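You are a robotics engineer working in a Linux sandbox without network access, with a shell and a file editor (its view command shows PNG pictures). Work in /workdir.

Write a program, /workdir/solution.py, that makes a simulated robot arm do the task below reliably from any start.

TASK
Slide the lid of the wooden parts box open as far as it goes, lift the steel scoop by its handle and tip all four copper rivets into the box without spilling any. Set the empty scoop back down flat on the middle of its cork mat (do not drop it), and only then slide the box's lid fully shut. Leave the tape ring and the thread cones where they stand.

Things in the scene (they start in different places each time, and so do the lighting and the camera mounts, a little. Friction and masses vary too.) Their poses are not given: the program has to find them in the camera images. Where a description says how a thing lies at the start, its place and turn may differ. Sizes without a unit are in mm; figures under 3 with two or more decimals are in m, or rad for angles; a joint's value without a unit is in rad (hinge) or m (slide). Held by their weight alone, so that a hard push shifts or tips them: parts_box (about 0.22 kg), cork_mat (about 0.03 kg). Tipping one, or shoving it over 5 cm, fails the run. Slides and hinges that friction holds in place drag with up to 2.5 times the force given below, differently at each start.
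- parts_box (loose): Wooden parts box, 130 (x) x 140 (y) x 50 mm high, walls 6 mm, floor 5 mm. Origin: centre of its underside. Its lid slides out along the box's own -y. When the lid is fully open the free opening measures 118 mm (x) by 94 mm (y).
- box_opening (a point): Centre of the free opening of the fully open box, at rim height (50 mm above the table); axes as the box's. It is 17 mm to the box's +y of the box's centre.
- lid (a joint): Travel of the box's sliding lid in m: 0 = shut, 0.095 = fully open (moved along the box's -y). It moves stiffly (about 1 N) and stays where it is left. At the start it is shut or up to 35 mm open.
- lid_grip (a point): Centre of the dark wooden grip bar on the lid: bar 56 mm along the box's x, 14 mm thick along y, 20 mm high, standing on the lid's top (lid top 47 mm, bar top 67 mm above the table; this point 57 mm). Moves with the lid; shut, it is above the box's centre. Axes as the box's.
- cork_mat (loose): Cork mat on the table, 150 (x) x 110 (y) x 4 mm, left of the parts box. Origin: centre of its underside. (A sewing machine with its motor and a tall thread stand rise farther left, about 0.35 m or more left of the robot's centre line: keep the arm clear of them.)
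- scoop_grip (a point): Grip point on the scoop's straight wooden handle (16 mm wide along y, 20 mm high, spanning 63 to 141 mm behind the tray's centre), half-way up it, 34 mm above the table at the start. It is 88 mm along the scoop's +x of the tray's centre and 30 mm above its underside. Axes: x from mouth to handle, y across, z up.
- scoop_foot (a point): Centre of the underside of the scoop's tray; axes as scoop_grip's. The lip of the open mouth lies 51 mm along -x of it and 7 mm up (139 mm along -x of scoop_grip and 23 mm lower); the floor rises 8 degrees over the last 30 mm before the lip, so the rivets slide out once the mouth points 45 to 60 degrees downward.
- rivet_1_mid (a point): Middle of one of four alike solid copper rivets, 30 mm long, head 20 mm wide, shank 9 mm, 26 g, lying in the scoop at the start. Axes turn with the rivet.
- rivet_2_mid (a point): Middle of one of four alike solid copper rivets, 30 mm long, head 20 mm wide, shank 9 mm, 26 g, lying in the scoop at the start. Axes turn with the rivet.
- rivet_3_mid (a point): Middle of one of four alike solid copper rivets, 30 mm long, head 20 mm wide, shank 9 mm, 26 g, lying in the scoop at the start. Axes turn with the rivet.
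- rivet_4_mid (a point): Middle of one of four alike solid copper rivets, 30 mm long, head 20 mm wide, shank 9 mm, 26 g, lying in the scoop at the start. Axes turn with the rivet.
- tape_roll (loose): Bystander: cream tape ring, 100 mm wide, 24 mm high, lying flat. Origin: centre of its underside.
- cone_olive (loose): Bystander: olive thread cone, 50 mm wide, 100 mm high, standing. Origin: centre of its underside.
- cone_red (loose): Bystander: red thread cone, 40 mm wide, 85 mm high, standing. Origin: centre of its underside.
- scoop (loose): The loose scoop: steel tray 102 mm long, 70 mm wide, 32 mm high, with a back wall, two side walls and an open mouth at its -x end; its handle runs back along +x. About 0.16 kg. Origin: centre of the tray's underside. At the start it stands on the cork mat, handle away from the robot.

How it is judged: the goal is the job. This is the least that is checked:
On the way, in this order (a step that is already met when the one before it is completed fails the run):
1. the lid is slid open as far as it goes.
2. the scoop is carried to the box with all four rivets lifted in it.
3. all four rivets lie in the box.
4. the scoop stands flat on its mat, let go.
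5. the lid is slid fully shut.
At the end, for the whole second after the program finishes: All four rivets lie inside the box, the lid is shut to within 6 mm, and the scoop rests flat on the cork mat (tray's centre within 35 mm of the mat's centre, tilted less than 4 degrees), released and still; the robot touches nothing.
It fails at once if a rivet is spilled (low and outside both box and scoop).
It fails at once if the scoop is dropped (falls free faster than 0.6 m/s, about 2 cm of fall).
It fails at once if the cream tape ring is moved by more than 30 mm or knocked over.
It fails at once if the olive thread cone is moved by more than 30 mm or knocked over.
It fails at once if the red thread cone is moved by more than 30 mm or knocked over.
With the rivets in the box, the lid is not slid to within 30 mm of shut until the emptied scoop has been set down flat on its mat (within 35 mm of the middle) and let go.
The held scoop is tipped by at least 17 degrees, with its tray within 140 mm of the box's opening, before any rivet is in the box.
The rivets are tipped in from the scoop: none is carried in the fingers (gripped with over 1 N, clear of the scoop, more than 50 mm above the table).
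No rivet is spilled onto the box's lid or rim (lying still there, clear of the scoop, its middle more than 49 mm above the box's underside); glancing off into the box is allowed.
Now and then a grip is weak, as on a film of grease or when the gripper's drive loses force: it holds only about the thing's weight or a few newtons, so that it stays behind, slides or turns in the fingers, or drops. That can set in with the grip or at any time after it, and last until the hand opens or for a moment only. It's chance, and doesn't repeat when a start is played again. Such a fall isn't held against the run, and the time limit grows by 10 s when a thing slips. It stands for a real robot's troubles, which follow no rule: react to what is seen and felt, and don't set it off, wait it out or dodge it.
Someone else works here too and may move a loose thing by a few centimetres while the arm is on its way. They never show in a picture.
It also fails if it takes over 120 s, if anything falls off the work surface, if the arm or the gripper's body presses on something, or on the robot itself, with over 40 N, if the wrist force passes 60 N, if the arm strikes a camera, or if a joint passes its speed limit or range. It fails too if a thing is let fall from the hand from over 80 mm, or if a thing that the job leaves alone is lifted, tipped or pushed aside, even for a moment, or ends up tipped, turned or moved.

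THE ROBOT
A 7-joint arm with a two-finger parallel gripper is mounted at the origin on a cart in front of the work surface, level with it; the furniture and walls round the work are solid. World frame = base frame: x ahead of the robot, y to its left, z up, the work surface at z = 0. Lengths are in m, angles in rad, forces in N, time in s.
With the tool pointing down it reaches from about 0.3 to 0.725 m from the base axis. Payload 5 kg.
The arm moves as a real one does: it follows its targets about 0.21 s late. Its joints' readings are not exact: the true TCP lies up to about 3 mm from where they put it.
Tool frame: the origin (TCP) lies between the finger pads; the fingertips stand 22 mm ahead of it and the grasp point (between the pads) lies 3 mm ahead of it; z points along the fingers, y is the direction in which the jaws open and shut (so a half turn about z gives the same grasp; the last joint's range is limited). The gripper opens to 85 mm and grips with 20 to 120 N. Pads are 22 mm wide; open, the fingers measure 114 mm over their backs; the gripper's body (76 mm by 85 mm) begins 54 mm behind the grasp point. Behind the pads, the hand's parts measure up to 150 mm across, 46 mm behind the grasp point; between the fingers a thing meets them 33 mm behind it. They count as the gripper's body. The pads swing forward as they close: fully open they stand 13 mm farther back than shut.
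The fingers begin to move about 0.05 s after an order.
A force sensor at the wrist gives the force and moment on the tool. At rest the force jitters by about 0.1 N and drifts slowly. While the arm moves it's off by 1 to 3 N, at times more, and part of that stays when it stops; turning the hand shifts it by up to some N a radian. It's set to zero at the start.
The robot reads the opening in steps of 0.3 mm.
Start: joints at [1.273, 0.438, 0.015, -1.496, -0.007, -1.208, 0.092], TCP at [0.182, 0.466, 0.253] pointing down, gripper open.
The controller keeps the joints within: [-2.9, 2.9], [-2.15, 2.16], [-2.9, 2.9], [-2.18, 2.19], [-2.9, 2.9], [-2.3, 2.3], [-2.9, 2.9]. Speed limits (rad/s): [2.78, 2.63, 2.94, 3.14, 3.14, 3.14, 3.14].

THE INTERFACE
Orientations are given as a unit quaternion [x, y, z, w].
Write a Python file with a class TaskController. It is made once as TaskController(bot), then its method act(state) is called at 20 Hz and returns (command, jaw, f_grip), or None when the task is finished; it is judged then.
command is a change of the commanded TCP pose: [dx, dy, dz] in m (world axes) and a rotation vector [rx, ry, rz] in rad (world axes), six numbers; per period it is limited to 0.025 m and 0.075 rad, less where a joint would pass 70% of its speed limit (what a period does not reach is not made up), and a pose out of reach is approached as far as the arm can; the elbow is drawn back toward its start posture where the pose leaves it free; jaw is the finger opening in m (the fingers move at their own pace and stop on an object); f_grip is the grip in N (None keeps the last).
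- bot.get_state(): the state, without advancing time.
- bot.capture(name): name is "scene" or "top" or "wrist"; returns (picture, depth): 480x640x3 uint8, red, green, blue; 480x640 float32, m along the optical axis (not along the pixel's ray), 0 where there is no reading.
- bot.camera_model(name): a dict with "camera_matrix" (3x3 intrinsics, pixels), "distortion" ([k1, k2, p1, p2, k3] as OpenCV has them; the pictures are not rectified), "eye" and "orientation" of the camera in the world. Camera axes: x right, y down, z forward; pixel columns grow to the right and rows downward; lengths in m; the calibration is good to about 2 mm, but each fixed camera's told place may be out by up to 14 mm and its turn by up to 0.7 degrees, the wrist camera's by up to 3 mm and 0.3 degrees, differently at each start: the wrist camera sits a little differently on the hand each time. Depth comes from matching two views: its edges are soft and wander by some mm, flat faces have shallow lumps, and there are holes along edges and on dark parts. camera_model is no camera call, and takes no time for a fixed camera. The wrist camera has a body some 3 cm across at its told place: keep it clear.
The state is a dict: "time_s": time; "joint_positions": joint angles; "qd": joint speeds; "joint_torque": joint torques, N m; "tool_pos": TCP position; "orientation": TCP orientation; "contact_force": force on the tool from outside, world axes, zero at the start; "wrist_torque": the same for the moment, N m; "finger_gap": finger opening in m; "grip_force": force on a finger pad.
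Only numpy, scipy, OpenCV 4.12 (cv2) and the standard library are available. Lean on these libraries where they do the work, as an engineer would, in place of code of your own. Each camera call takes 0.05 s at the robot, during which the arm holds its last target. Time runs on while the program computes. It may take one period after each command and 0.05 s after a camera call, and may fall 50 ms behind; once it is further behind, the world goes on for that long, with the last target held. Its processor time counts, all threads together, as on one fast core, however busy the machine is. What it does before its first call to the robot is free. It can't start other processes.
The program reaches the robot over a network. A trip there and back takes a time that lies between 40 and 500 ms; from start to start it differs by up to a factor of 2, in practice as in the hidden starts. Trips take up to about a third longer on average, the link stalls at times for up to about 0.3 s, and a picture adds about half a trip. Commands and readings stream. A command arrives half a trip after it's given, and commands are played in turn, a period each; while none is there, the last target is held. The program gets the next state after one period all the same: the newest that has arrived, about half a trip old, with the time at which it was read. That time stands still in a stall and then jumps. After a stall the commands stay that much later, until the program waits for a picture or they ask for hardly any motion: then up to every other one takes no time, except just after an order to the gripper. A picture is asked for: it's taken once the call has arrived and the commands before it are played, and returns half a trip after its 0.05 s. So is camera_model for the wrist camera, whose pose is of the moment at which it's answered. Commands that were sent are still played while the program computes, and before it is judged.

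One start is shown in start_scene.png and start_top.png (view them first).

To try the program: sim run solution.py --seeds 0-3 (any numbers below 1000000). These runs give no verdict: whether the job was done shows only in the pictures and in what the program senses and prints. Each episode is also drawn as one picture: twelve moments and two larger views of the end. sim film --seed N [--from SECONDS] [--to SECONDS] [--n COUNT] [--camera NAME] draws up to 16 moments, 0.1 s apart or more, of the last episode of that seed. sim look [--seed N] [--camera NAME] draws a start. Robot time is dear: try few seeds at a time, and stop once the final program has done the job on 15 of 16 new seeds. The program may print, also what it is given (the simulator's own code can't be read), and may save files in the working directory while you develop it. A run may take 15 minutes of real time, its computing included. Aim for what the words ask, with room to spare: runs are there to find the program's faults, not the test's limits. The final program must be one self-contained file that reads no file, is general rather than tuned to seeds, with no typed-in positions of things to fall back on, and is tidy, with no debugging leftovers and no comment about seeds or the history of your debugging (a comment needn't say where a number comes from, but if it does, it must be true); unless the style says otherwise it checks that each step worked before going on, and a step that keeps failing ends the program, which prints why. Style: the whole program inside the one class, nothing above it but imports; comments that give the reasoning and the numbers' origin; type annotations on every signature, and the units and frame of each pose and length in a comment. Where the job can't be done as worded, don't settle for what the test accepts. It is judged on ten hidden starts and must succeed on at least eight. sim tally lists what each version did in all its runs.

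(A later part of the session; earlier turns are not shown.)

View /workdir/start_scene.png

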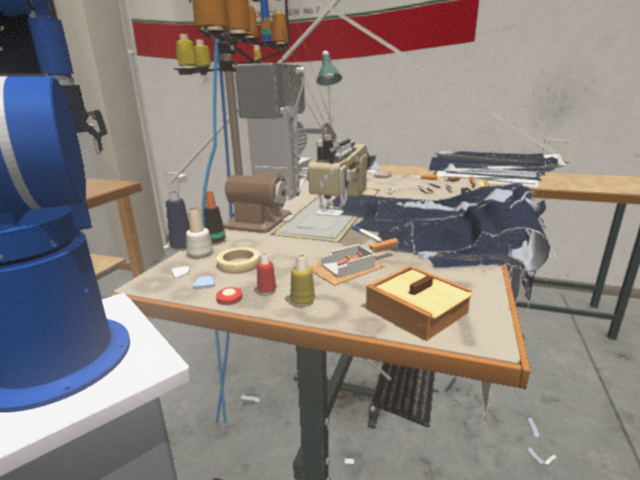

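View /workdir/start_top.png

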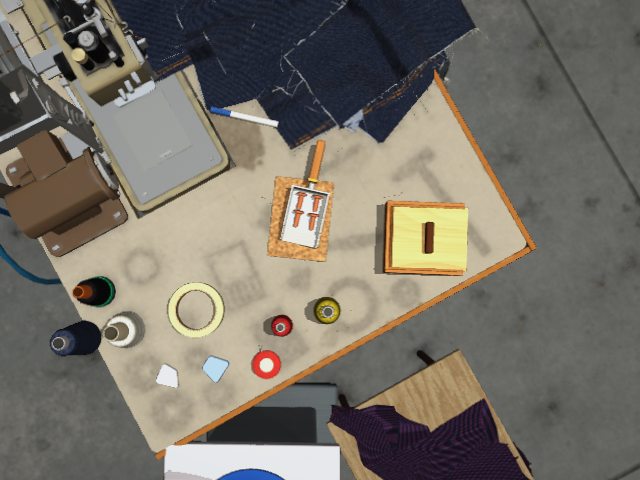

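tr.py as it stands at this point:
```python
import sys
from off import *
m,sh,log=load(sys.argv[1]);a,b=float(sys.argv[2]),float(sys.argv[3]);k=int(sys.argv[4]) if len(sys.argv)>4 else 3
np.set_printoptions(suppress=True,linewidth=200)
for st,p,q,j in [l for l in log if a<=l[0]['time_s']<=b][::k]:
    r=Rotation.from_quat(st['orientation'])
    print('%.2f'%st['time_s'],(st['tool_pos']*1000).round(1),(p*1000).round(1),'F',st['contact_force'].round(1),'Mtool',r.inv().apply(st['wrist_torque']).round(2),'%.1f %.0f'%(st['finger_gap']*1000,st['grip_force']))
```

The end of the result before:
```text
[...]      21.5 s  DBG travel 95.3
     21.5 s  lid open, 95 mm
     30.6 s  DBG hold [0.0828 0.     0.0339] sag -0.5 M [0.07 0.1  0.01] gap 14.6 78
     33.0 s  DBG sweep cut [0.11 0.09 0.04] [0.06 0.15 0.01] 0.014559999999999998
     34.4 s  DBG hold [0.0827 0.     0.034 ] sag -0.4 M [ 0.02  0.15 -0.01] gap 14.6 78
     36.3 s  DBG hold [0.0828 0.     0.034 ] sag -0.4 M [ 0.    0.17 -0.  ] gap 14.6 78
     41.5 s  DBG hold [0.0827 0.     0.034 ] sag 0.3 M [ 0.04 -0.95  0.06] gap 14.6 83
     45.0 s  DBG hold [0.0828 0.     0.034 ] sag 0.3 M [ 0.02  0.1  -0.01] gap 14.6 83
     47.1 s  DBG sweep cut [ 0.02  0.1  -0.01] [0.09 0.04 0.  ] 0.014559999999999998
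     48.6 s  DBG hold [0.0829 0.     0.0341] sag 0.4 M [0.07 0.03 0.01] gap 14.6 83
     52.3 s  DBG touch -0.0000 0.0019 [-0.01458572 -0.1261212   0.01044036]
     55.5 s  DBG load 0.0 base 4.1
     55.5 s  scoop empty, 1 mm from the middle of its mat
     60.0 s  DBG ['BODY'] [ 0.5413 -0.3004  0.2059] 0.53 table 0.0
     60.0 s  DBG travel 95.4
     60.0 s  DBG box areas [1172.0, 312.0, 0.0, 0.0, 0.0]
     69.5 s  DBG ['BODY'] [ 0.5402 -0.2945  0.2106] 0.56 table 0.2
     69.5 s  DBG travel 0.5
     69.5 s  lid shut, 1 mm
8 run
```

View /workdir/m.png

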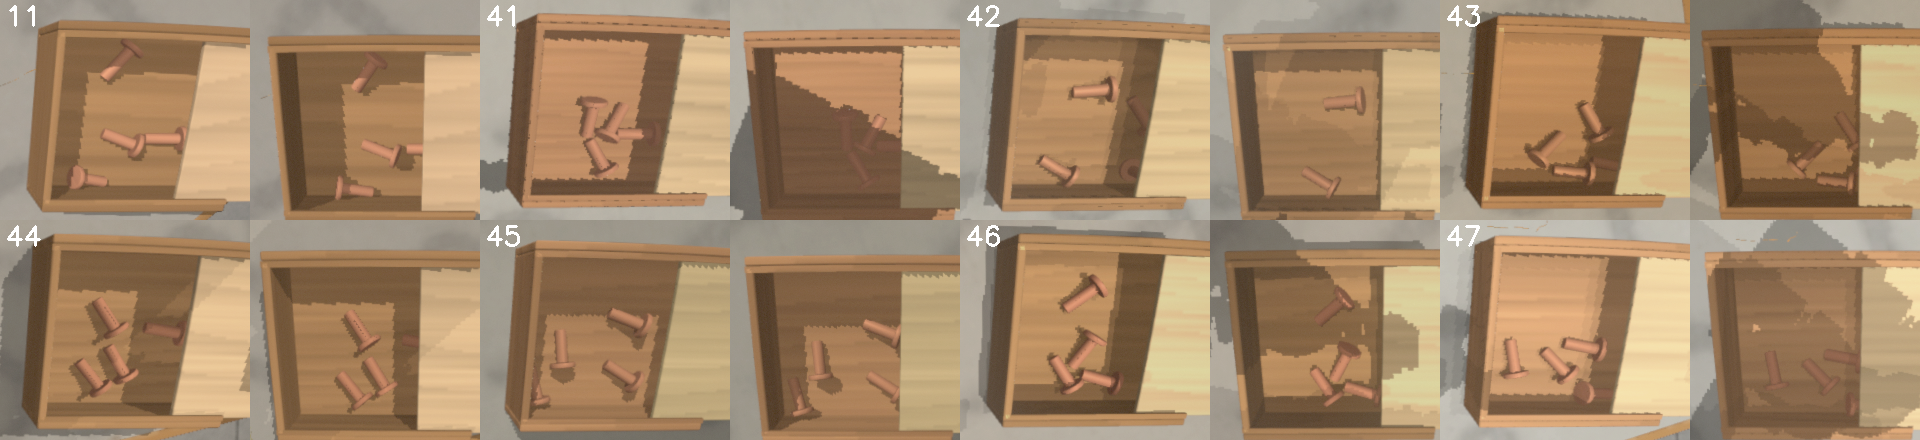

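```bash
cd /workdir; f=d/r_1799226261239.pk; python3 tr.py $f 65.8 70 3; echo; python3 tr.py $f 75.3 77 2; echo; python3 tr.py $f 9.8 12.5 3; echo; python3 tr.py $f 30.7 33 2;echo;  python3 tr.py $f 53.4 55.4 2; echo; python3 tr.py d/r_1799226397988.pk 25.6 32 2; sim tally | tail -3
```

```text
65.81 [ 620.5 -440.9   87.6] [ 619.6 -430.5   85.2] F [ 0.7 -1.4  0.1] Mtool [ 0.04 -0.03 -0.06] 85.0 0
65.98 [ 620.6 -440.9   87.4] [ 619.  -425.2   84.5] F [ 0.4 -1.7  0. ] Mtool [ 0.04 -0.05 -0.05] 85.0 0
66.13 [ 623.6 -435.5   85.7] [ 618.  -420.    83.7] F [ 0.5 -1.2 -0.3] Mtool [ 0.07  0.03 -0.05] 75.1 0
66.24 [ 622.1 -433.6   86. ] [ 616.9 -414.9   81.8] F [ 0.5 -1.3 -0. ] Mtool [ 0.04 -0.03 -0.05] 65.3 0
66.42 [ 620.3 -430.7   87. ] [ 615.9 -409.7   81.5] F [ 0.4 -1.8 -0.1] Mtool [ 0.04 -0.03 -0.05] 53.0 0
66.57 [ 619.4 -426.6   85.2] [ 614.9 -404.6   81.1] F [ 0.6 -1.7 -0.3] Mtool [ 0.06 -0.   -0.05] 41.1 0
66.72 [ 616.5 -423.5   84.1] [ 613.9 -399.4   80.8] F [-0.1 -2.   0.2] Mtool [ 0.03 -0.02 -0.04] 26.8 0
66.88 [ 615.8 -417.8   83.1] [ 612.8 -394.3   80.5] F [-0.2 -0.4  2. ] Mtool [ 0.24 -0.03 -0.08] 14.0 2
67.03 [ 616.1 -411.7   83. ] [ 611.8 -389.1   80.2] F [ 0.8 -3.9  6.5] Mtool [-0.41 -0.04 -0.06] 13.8 7
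67.17 [ 615.3 -407.    83. ] [ 610.8 -384.    79.8] F [ 0.6 -4.2  8.7] Mtool [-0.45 -0.04 -0.05] 13.8 7
67.31 [ 614.3 -402.7   82.9] [ 609.8 -378.8   79.5] F [ 0.8 -4.7 11.4] Mtool [-0.46 -0.08 -0.08] 13.8 7
67.47 [ 613.2 -397.3   82.9] [ 608.8 -373.7   79.2] F [-0.2 -4.1 14.1] Mtool [-0.49 -0.19 -0.1 ] 13.8 8
67.62 [ 612.2 -392.6   82.8] [ 607.7 -368.5   78.8] F [-0.1 -4.5 15. ] Mtool [-0.47 -0.27 -0.09] 13.8 8
67.77 [ 611.2 -387.5   82.5] [ 606.7 -363.4   78.5] F [-0.7 -4.6 15.7] Mtool [-0.46 -0.26 -0.1 ] 13.8 9
67.92 [ 610.1 -382.1   82.2] [ 605.7 -358.2   78.2] F [-0.5 -4.  15.7] Mtool [-0.48 -0.27 -0.1 ] 13.8 9
68.08 [ 609.1 -376.9   81.9] [ 604.7 -353.1   77.8] F [-0.6 -4.2 15.1] Mtool [-0.47 -0.28 -0.12] 13.8 9
68.20 [ 608.3 -372.7   81.6] [ 603.6 -347.9   77.5] F [-0.6 -4.5 15.2] Mtool [-0.49 -0.31 -0.12] 13.8 9
68.33 [ 607.4 -368.5   81.4] [ 602.6 -342.8   77.2] F [-0.6 -4.9 17.3] Mtool [-0.48 -0.37 -0.12] 13.8 10
68.53 [ 606.1 -361.5   80.9] [ 601.6 -337.6   76.8] F [-0.8 -4.  15.4] Mtool [-0.49 -0.26 -0.14] 13.8 10
68.62 [ 605.5 -358.6   80.6] [ 600.6 -332.5   76.5] F [-0.9 -4.4 17.2] Mtool [-0.45 -0.29 -0.14] 13.8 10
68.81 [ 604.2 -352.2   80.4] [ 599.5 -327.3   76.2] F [-0.6 -4.6 16.7] Mtool [-0.48 -0.29 -0.14] 13.8 10
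68.98 [ 603.1 -346.2   80. ] [ 598.5 -322.2   75.8] F [-1.2 -4.2 18.1] Mtool [-0.45 -0.4  -0.14] 13.8 10
69.11 [ 602.2 -341.9   79.7] [ 597.8 -318.4   75.6] F [-1.1 -4.5 17.5] Mtool [-0.46 -0.34 -0.14] 13.8 10
69.28 [ 601.1 -336.2   79.4] [ 597.8 -318.4   75.6] F [-0.7 -4.2 17.5] Mtool [-0.47 -0.39 -0.15] 13.8 11
69.43 [ 600.  -330.9   79.2] [ 597.8 -318.4   75.6] F [-0.8 -4.1 18.9] Mtool [-0.48 -0.4  -0.14] 13.8 11
69.58 [ 599.  -325.7   78.8] [ 597.8 -318.4   75.6] F [-0.7 -4.5 19.7] Mtool [-0.45 -0.36 -0.16] 13.8 11
69.72 [ 598.3 -321.9   78.8] [ 597.8 -318.4   75.6] F [-1.  -4.1 17.1] Mtool [-0.44 -0.38 -0.13] 13.8 11
69.86 [ 598.1 -320.9   78.7] [ 597.8 -318.4   75.6] F [-1.6 -4.3 19.7] Mtool [-0.43 -0.51 -0.14] 13.8 11

75.34 [ 602.2 -342.5   87.2] [ 599.  -323.    84.3] F [ 0.5 -1.2 -0.5] Mtool [ 0.05  0.01 -0.04] 78.0 0
75.44 [ 600.4 -341.2   85.5] [ 598.3 -319.6   82.8] F [-0.5 -1.8  0.1] Mtool [ 0.01 -0.04 -0.05] 69.2 0
75.54 [ 599.4 -335.6   81.3] [ 597.5 -316.1   81.6] F [ 0.4 -1.6 -0.9] Mtool [ 0.04 -0.01 -0.04] 60.6 0
75.64 [ 599.1 -331.    81.3] [ 596.8 -312.7   81.2] F [ 0.7 -1.5 -0.6] Mtool [ 0.05 -0.01 -0.05] 51.7 0
75.74 [ 599.5 -328.2   83.9] [ 596.1 -309.3   80.9] F [ 0.4 -1.3 -0.5] Mtool [ 0.03  0.   -0.05] 45.2 0
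75.84 [ 599.7 -325.3   85.3] [ 596.  -308.4   80.8] F [ 0.7 -1.4  0.3] Mtool [ 0.04 -0.   -0.04] 38.0 0
75.90 [ 599.5 -323.5   85.3] [ 596.  -308.4   80.8] F [ 0.7 -1.3  0. ] Mtool [ 0.05 -0.02 -0.04] 34.3 0
76.03 [ 598.8 -320.    83.7] [ 596.  -308.4   80.8] F [ 0.3 -1.7 -0.4] Mtool [ 0.04 -0.   -0.05] 23.7 0
76.13 [ 597.8 -316.9   82.2] [ 596.  -308.4   80.8] F [ 0.1 -1.6 -0.1] Mtool [ 0.07 -0.03 -0.06] 14.3 0
76.22 [ 597.2 -314.4   82.1] [ 596.  -308.4   80.8] F [ 0.5 -3.5  3.1] Mtool [-0.29 -0.03 -0.06] 13.8 7
76.34 [ 596.5 -310.7   82.1] [ 596.  -308.4   80.8] F [ 0.9 -3.1  3.9] Mtool [-0.29 -0.03 -0.04] 13.8 7
76.44 [ 596.4 -308.9   82.1] [ 596.  -308.4   80.8] F [ 0.2 -3.3  5.1] Mtool [-0.31 -0.13 -0.05] 13.8 7
76.51 [ 596.4 -308.7   82. ] [ 596.  -308.4   80.8] F [-0.5 -3.3  7.9] Mtool [-0.33 -0.23 -0.05] 13.8 7
76.64 [ 596.4 -308.7   82. ] [ 596.  -308.4   80.8] F [-0.4 -2.2 10.4] Mtool [-0.12 -0.18 -0.06] 13.8 8
76.72 [ 596.4 -308.7   82. ] [ 596.  -308.4   80.8] F [-0.4 -2.5 10.3] Mtool [-0.18 -0.17 -0.05] 13.8 8
76.83 [ 596.2 -308.1   81.6] [ 596.  -308.4   80.8] F [ 0.2 -1.  -0.2] Mtool [ 0.05 -0.01 -0.04] 23.4 0
76.92 [ 596.1 -307.8   81.5] [ 596.  -308.4   80.8] F [ 0.4 -1.2  0.4] Mtool [ 0.04 -0.01 -0.03] 36.9 0

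9.82 [ 595.7 -312.8   92. ] [ 597.3 -332.7   81.9] F [ 0.8 -1.1 -0. ] Mtool [ 0.03 -0.02 -0.04] 56.2 0
9.97 [ 595.2 -317.1   88.6] [ 598.3 -337.8   81.4] F [ 1.  -1.5 -0. ] Mtool [ 0.04 -0.01 -0.04] 43.4 0
10.12 [ 595.4 -321.8   85.2] [ 599.4 -343.    80.9] F [ 0.8 -1.  -0.3] Mtool [ 0.04 -0.02 -0.04] 29.9 0
10.28 [ 596.4 -326.8   83.5] [ 600.4 -348.1   80.4] F [ 0.6 -1.4 -0.3] Mtool [ 0.04 -0.02 -0.04] 18.2 0
10.41 [ 597.2 -330.6   83.1] [ 601.5 -353.3   79.8] F [0.1 0.9 7.1] Mtool [ 0.48 -0.07 -0.04] 13.8 7
10.58 [ 598.8 -336.6   83.1] [ 602.6 -358.4   79.3] F [-0.5  1.  12. ] Mtool [ 0.58 -0.18 -0.06] 13.8 7
10.72 [ 599.9 -341.9   83. ] [ 603.6 -363.5   78.8] F [-1.3  0.6 15.9] Mtool [ 0.59 -0.25 -0.06] 13.8 8
10.88 [ 601.1 -347.2   82.8] [ 604.7 -368.7   78.3] F [-1.3  1.3 17.2] Mtool [ 0.6  -0.22 -0.06] 13.8 8
10.99 [ 602.  -351.2   82.5] [ 605.8 -373.8   77.7] F [-0.9  0.8 17.6] Mtool [ 0.58 -0.16 -0.05] 13.8 8
11.18 [ 603.4 -357.6   81.9] [ 606.8 -379.    77.2] F [-1.1  1.1 19.3] Mtool [ 0.58 -0.13 -0.05] 13.8 9
11.32 [ 604.5 -362.7   81.4] [ 607.6 -382.6   76.8] F [-0.9  1.  17.8] Mtool [ 0.57 -0.08 -0.05] 13.8 9
11.47 [ 605.6 -367.8   81. ] [ 607.6 -382.6   76.8] F [-0.4  1.5 18.9] Mtool [ 0.56 -0.05 -0.05] 13.8 9
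11.62 [ 606.7 -373.    80.5] [ 607.6 -382.6   76.8] F [-0.1  1.3 19.2] Mtool [ 0.56 -0.03 -0.05] 13.8 10
11.78 [ 607.8 -378.2   80.1] [ 607.6 -382.6   76.8] F [-0.8  1.  19.5] Mtool [ 0.56 -0.01 -0.06] 13.8 10
11.93 [ 608.7 -382.2   79.2] [ 607.6 -382.6   76.8] F [-0.3  1.1 19.8] Mtool [ 0.53  0.03 -0.07] 13.8 10
12.04 [ 608.8 -383.    79. ] [ 607.6 -382.6   76.8] F [ 0.6  1.5 19.6] Mtool [ 0.53  0.17 -0.06] 13.8 10
12.22 [ 608.8 -383.    79. ] [ 607.6 -382.6   76.8] F [ 0.4  1.4 18.5] Mtool [ 0.54  0.13 -0.02] 13.8 10
12.37 [ 608.7 -383.1   78.4] [ 607.6 -382.6   76.8] F [ 0.8 -1.3  0.5] Mtool [ 0.03 -0.01 -0.03] 28.3 0

30.74 [678.7 -55.5  39.6] [678.5 -55.   38.8] F [ 0.4 -1.8  0.1] Mtool [ 0.06 -0.02 -0.06] 60.1 0
30.82 [678.6 -55.5  39.5] [678.5 -55.   38.8] F [ 0.3 -1.9  0.2] Mtool [ 0.06 -0.03 -0.05] 60.1 0
30.93 [678.6 -55.5  39.5] [678.5 -55.   38.8] F [ 0.4 -1.9  0. ] Mtool [ 0.06 -0.02 -0.05] 54.1 0
30.98 [678.6 -55.6  39.5] [678.5 -55.   38.8] F [ 0.3 -1.9  0.1] Mtool [ 0.06 -0.02 -0.06] 46.8 0
31.13 [678.6 -55.6  39.5] [678.5 -55.   38.8] F [ 0.4 -1.9  0.2] Mtool [ 0.05 -0.02 -0.06] 22.9 0
31.24 [678.6 -55.6  39.5] [678.5 -55.   38.8] F [ 0.2 -2.7  6.4] Mtool [-0.24 -0.23 -0.13] 14.6 78
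31.31 [678.6 -55.6  39.5] [678.5 -55.   38.8] F [ 0.3 -2.2  6.6] Mtool [-0.11 -0.21 -0.1 ] 14.6 78
31.44 [678.6 -55.6  39.5] [678.5 -55.   40.6] F [ 0.8 -1.5  2.6] Mtool [ 0.05  0.01 -0.04] 14.6 78
31.50 [678.6 -55.6  39.5] [678.5 -55.   45.3] F [ 0.5 -1.6  2.6] Mtool [ 0.02 -0.04 -0.05] 14.6 78
31.64 [678.7 -55.5  39.4] [678.5 -55.   51.4] F [-0.5 -2.3  0.8] Mtool [-0.11 -0.14 -0.06] 15.1 52
31.74 [678.8 -55.1  39.4] [678.5 -55.   57. ] F [-0.  -3.   1.9] Mtool [-0.28 -0.1  -0.1 ] 15.1 52
31.83 [678.8 -55.   39.4] [678.5 -55.   60.4] F [ 0.1 -3.   1.9] Mtool [-0.27 -0.1  -0.09] 15.1 52
31.94 [678.8 -55.   39.4] [678.5 -55.   60.8] F [ 0.1 -3.1  2. ] Mtool [-0.27 -0.1  -0.1 ] 15.1 52
32.04 [678.8 -55.   39.4] [678.5 -55.   60.8] F [-0.  -3.1  1.9] Mtool [-0.26 -0.1  -0.11] 15.1 52
32.13 [677.5 -55.1  40.2] [678.5 -55.   60.8] F [ 0.9 -1.9 -2. ] Mtool [-0.    0.05 -0.07] 15.1 51
32.24 [675.6 -54.5  45.7] [678.5 -55.   60.8] F [-0.  -1.8 -1.8] Mtool [ 0.01 -0.06 -0.05] 15.1 50
32.33 [676.  -54.4  51.7] [678.5 -55.   60.8] F [-0.5 -2.1 -2.1] Mtool [ 0.06  0.11 -0.05] 14.6 80
32.42 [677.9 -54.8  57.7] [678.5 -55.   60.8] F [ 0.5 -1.9 -2.3] Mtool [ 0.04  0.13 -0.05] 14.6 80
32.54 [678.9 -54.9  60.9] [678.5 -55.   60.8] F [ 0.3 -1.6 -2.4] Mtool [ 0.05  0.14 -0.06] 14.6 80
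32.63 [678.5 -54.6  60.9] [678.5 -55.   61.1] F [ 0.3 -1.7 -2.7] Mtool [ 0.05  0.13 -0.04] 14.6 80

53.40 [681.6 -62.7  50.3] [681.4 -63.   44.8] F [ 0.3 -1.5 -1.5] Mtool [ 0.04  0.06 -0.05] 14.8 67
53.50 [681.7 -62.7  49.8] [681.4 -63.   44. ] F [ 0.6 -1.6 -1.3] Mtool [ 0.04  0.03 -0.05] 14.8 67
53.58 [681.8 -62.7  49.6] [681.4 -63.   43.2] F [ 0.6 -1.7 -1.2] Mtool [ 0.03  0.05 -0.05] 14.8 67
53.68 [682.  -62.7  49.1] [681.4 -63.   42.4] F [ 0.4 -1.7 -1.2] Mtool [ 0.04  0.03 -0.05] 14.8 67
53.80 [682.2 -62.8  48.7] [681.4 -63.   42.2] F [ 0.5 -1.8 -1.2] Mtool [ 0.05  0.03 -0.06] 14.8 67
53.89 [682.3 -62.8  48.3] [681.4 -63.   41.9] F [ 0.6 -1.7 -1.2] Mtool [ 0.04  0.02 -0.05] 14.8 67
54.01 [682.5 -62.8  47.9] [681.4 -63.   41.7] F [ 0.2 -1.4  0.2] Mtool [ 0.03 -0.19 -0.02] 14.8 67
54.11 [682.6 -62.9  47.6] [681.4 -63.   41.4] F [-0.5 -1.3  1.3] Mtool [ 0.02 -0.4  -0.02] 14.8 67
54.18 [682.7 -62.9  47.3] [681.4 -63.   41.2] F [-0.7 -1.2  2.5] Mtool [ 0.01 -0.58 -0.01] 14.8 67
54.28 [682.9 -62.9  46.7] [681.4 -63.   40.9] F [ 1.1 -1.   6.3] Mtool [ 0.06 -0.57  0.03] 14.8 68
54.39 [683.2 -62.9  45.5] [681.4 -63.   40.8] F [ 4.1 -0.7 12.1] Mtool [ 0.12 -0.56  0.03] 14.8 69
54.47 [683.3 -62.9  45.1] [681.4 -63.   40.8] F [ 2.6 -1.2  7.6] Mtool [ 0.03 -0.43 -0.01] 14.8 68
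54.59 [682.9 -63.   44.7] [681.4 -63.   40.8] F [ 4.  -1.4  9.7] Mtool [ 0.07 -0.32  0.  ] 14.8 68
54.69 [682.9 -63.   44.4] [681.4 -63.   40.8] F [ 2.6 -1.3 10.6] Mtool [ 0.06 -0.7  -0.  ] 14.8 68
54.80 [683.  -63.   44.2] [681.4 -63.   40.8] F [ 2.4 -1.2 11.6] Mtool [ 0.06 -0.82 -0.01] 14.8 69
54.91 [682.8 -62.8  43.7] [681.4 -63.   40.8] F [ 0.5 -1.7  0.3] Mtool [ 0.05 -0.02 -0.06] 24.4 0
55.00 [682.2 -62.7  42.8] [681.4 -63.   40.8] F [ 0.4 -1.7  0.2] Mtool [ 0.05 -0.02 -0.06] 38.0 0
55.10 [681.8 -62.7  41.8] [681.4 -63.   44.3] F [ 0.2 -1.7  0.1] Mtool [ 0.05 -0.02 -0.06] 53.0 0
55.20 [681.6 -62.7  41.4] [681.4 -63.   54. ] F [ 0.2 -1.9 -0. ] Mtool [ 0.06 -0.02 -0.06] 67.3 0
55.31 [681.5 -62.7  41.2] [681.4 -63.   68.1] F [ 0.2 -1.9  0. ] Mtool [ 0.05 -0.03 -0.05] 81.9 0
55.34 [681.5 -62.7  41.2] [681.4 -63.   83.8] F [ 0.3 -2.   0. ] Mtool [ 0.06 -0.03 -0.07] 84.8 0

25.60 [601.4  23.4  38.9] [601.1  23.1  37.9] F [ 0.7 -2.4 -0.2] Mtool [ 0.   -0.01  0.04] 60.1 0
25.71 [601.4  23.4  38.7] [601.1  23.1  37.9] F [ 0.8 -2.3 -0.1] Mtool [-0.01 -0.    0.04] 60.1 0
25.81 [601.3  23.4  38.6] [601.1  23.1  37.9] F [ 0.7 -2.4  0. ] Mtool [-0.01 -0.01  0.03] 60.1 0
25.91 [601.3  23.4  38.5] [601.1  23.1  37.9] F [ 0.7 -2.5 -0.1] Mtool [-0.01  0.    0.03] 48.1 0
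26.00 [601.2  23.4  38.4] [601.1  23.1  37.9] F [ 0.7 -2.4 -0.1] Mtool [-0.01 -0.02  0.02] 34.3 0
26.09 [601.2  23.4  38.3] [601.1  23.1  37.9] F [ 0.7 -2.5  0.1] Mtool [-0.01  0.01  0.04] 20.5 0
26.21 [601.2  23.4  38.3] [601.1  23.1  37.9] F [-0.6 -1.9  6.8] Mtool [ 0.01 -0.45  0.06] 14.8 78
26.31 [601.2  23.4  38.3] [601.1  23.1  37.9] F [-1.4 -1.9  6.7] Mtool [-0.01 -0.65  0.07] 14.8 78
26.41 [601.3  23.4  38.3] [601.1  23.1  39.7] F [-2.3 -2.   6.8] Mtool [-0.06 -0.79  0.04] 14.8 78
26.49 [601.3  23.4  38.3] [601.1  23.1  44.4] F [-2.1 -2.1  7. ] Mtool [-0.05 -0.79  0.04] 14.8 78
26.58 [601.3  23.4  38.3] [601.1  23.1  50.5] F [-2.7 -2.   7.3] Mtool [-0.05 -0.94  0.06] 14.8 78
26.70 [601.4  23.4  38.3] [601.1  23.1  56.1] F [-2.9 -2.2  7.6] Mtool [-0.05 -0.99  0.07] 14.8 78
26.81 [601.4  23.4  38.2] [601.1  23.1  59.5] F [-3.2 -2.6  8.1] Mtool [-0.14 -1.04  0.06] 14.8 78
26.91 [601.5  23.5  38.3] [601.1  23.1  59.9] F [-2.1 -2.8  6.1] Mtool [-0.21 -0.78  0.03] 14.8 78
27.01 [599.9  23.4  40.9] [601.1  23.1  59.9] F [ 0.7 -2.6 -3.2] Mtool [-0.02  0.14  0.04] 14.6 78
27.09 [598.7  23.3  46.2] [601.1  23.1  59.9] F [ 0.6 -1.6 -2.9] Mtool [-0.03  0.16  0.04] 14.6 78
27.18 [598.8  23.2  52.9] [601.1  23.1  59.9] F [ 1.3 -2.7 -2. ] Mtool [-0.01  0.15  0.04] 14.6 78
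27.31 [600.3  23.1  58.7] [601.1  23.1  59.9] F [ 0.8 -2.5 -2.4] Mtool [-0.02  0.15  0.04] 14.6 78
27.39 [601.   23.2  59.8] [601.1  23.1  59.9] F [ 1.1 -2.5 -2.5] Mtool [-0.02  0.15  0.04] 14.6 78
27.92 [600.9  23.5  60.1] [601.   23.1  61.3] F [ 0.1 -2.1 -2. ] Mtool [-0.03 -0.11  0.05] 15.1 50
28.02 [600.9  23.5  60.1] [601.   23.1  63. ] F [ 0.6 -2.4 -1.3] Mtool [-0.04 -0.06  0.05] 15.3 32
28.48 [601.3  23.4  63.6] [602.5  23.1  61.1] F [ 0.8 -2.4 -2.4] Mtool [0.01 0.14 0.05] 14.3 80
28.58 [601.3  23.4  63.8] [605.4  22.9  57.4] F [ 0.8 -2.4 -2.9] Mtool [-0.02  0.12  0.03] 14.3 80
28.68 [601.2  23.3  63.8] [606.9  22.8  55.6] F [ 0.7 -2.4 -2.7] Mtool [-0.    0.12  0.04] 14.3 80
28.78 [601.5  23.5  63.9] [606.9  22.8  55.6] F [ 0.6 -2.8 -2.9] Mtool [-0.03  0.13  0.03] 14.3 80
28.88 [604.   24.2  65. ] [606.9  22.8  55.6] F [ 0.3 -2.1 -2.8] Mtool [0.06 0.1  0.04] 14.3 80
28.98 [607.4  23.9  65.1] [606.9  22.8  55.6] F [ 0.8 -2.7 -2.1] Mtool [-0.03  0.17  0.02] 14.3 80
29.08 [608.3  23.5  61.4] [606.9  22.8  55.6] F [ 2.9 -1.2  2.4] Mtool [ 0.06 -0.09  0.09] 14.3 81
29.18 [608.1  23.1  58. ] [606.9  22.8  55.6] F [ 5.6 -1.3 12.4] Mtool [ 0.09 -0.44  0.12] 14.3 82
29.27 [607.6  23.   57.1] [606.9  22.8  55.6] F [ 2.5 -2.   6.1] Mtool [ 0.02 -0.47  0.12] 14.3 82
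29.37 [607.5  23.1  57.1] [606.9  22.8  54.8] F [ 0.9 -2.6  5.9] Mtool [-0.09 -0.76  0.08] 14.3 82
29.48 [607.5  23.1  57.1] [606.9  22.8  54. ] F [ 0.8 -2.6  5.9] Mtool [-0.12 -0.79  0.07] 14.3 82
29.59 [607.6  23.1  57. ] [606.9  22.8  53.2] F [ 0.5 -2.5  5.8] Mtool [-0.1  -0.84  0.08] 14.3 82
29.68 [607.6  23.1  57. ] [606.9  22.8  52.4] F [-0.9 -2.1  5.2] Mtool [-0.02 -1.12  0.11] 14.6 72
29.78 [607.6  23.1  57. ] [606.9  22.8  51.6] F [-0.9 -2.1  5. ] Mtool [-0.02 -1.09  0.12] 14.8 61
29.88 [607.6  23.   56.7] [606.9  22.8  50.8] F [ 4.2 -1.4  8.5] Mtool [ 0.18 -0.32  0.16] 14.8 61
29.98 [607.3  22.9  55.9] [606.9  22.8  50. ] F [ 3.2 -2.2  6.5] Mtool [ 0.06 -0.3   0.13] 14.8 61
30.08 [607.   22.9  55.1] [606.9  22.8  49.2] F [ 5.2 -1.8 10.7] Mtool [ 0.05 -0.17  0.09] 14.8 61
30.18 [606.7  22.9  54.5] [606.9  22.8  48.4] F [ 3.5 -2.1  7.1] Mtool [-0.03 -0.21  0.04] 14.8 61
30.25 [606.5  22.8  54.1] [606.9  22.8  47.6] F [ 5.4 -1.9  9.8] Mtool [ 0.01 -0.08  0.06] 14.8 61
30.38 [606.1  22.6  53.2] [606.9  22.8  46.8] F [ 4.1 -1.7  7.3] Mtool [ 0.14 -0.14  0.12] 14.8 61
30.48 [606.3  22.6  52.4] [606.9  22.8  46. ] F [ 4.4 -2.9  6.6] Mtool [-0.08 -0.1   0.05] 14.8 61
30.58 [606.5  22.7  51.7] [606.9  22.8  45.2] F [ 4.  -2.9  9.6] Mtool [-0.15 -0.43  0.01] 14.8 61
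30.68 [606.7  22.6  51.1] [606.9  22.8  44.9] F [ 3.3 -2.   7.6] Mtool [ 0.08 -0.38  0.1 ] 14.8 61
30.79 [606.9  22.7  50.2] [606.9  22.8  44.7] F [ 3.1 -2.5  6.3] Mtool [-0.06 -0.27  0.06] 14.8 61
30.88 [607.1  22.7  49.6] [606.9  22.8  44.4] F [ 4.4 -3.   9.5] Mtool [-0.15 -0.38  0.04] 14.8 61
30.98 [607.3  22.6  48.9] [606.9  22.8  44.2] F [ 3.9 -2.2  7.7] Mtool [ 0.01 -0.28  0.08] 14.8 61
31.08 [607.4  22.6  48.5] [606.9  22.8  43.9] F [ 4.2 -2.  10. ] Mtool [ 0.06 -0.42  0.12] 14.8 61
31.18 [607.5  22.6  48.2] [606.9  22.8  43.7] F [ 2.9 -2.3  5.9] Mtool [-0.01 -0.24  0.07] 14.8 61
31.27 [607.5  22.6  47.9] [606.9  22.8  43.5] F [ 3.7 -2.6  7.4] Mtool [-0.05 -0.29  0.07] 14.8 61
31.35 [607.6  22.6  47.7] [606.9  22.8  43.5] F [ 3.9 -2.8  8.2] Mtool [-0.08 -0.33  0.06] 14.8 61
31.48 [607.7  22.6  47.5] [606.9  22.8  43.5] F [ 3.9 -3.   9.6] Mtool [-0.13 -0.42  0.06] 14.8 61
31.58 [607.6  22.7  47.2] [606.9  22.8  43.5] F [ 1.  -2.3  0. ] Mtool [ 0.01 -0.01  0.04] 19.5 0
31.68 [608.5  22.9  46.6] [606.9  22.8  43.5] F [ 1.3 -2.5  0.5] Mtool [0.01 0.01 0.05] 34.3 0
31.78 [607.9  23.2  45.4] [606.9  22.8  46.8] F [ 1.  -2.5 -0.1] Mtool [ 0.01 -0.01  0.05] 49.1 0
31.88 [607.1  23.4  44.5] [606.9  22.8  56. ] F [ 0.8 -2.7 -0.1] Mtool [-0.01 -0.02  0.05] 64.0 0
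31.97 [607.1  23.2  44.3] [606.9  22.8  69.4] F [ 0.7 -2.5  0. ] Mtool [-0.   -0.01  0.05] 75.4 0
version 8, dev.py: 4 runs, on seeds 3,10-11,32; peak wrist force 27 N, highest fall 35 mm, largest shift of a thing to be left alone 0 mm
version 9, dev.py: 8 runs, on seeds 11,41-47; peak wrist force 27 N, highest fall 40 mm, largest shift of a thing to be left alone 0 mm
The program as it stands hasn't run.
```

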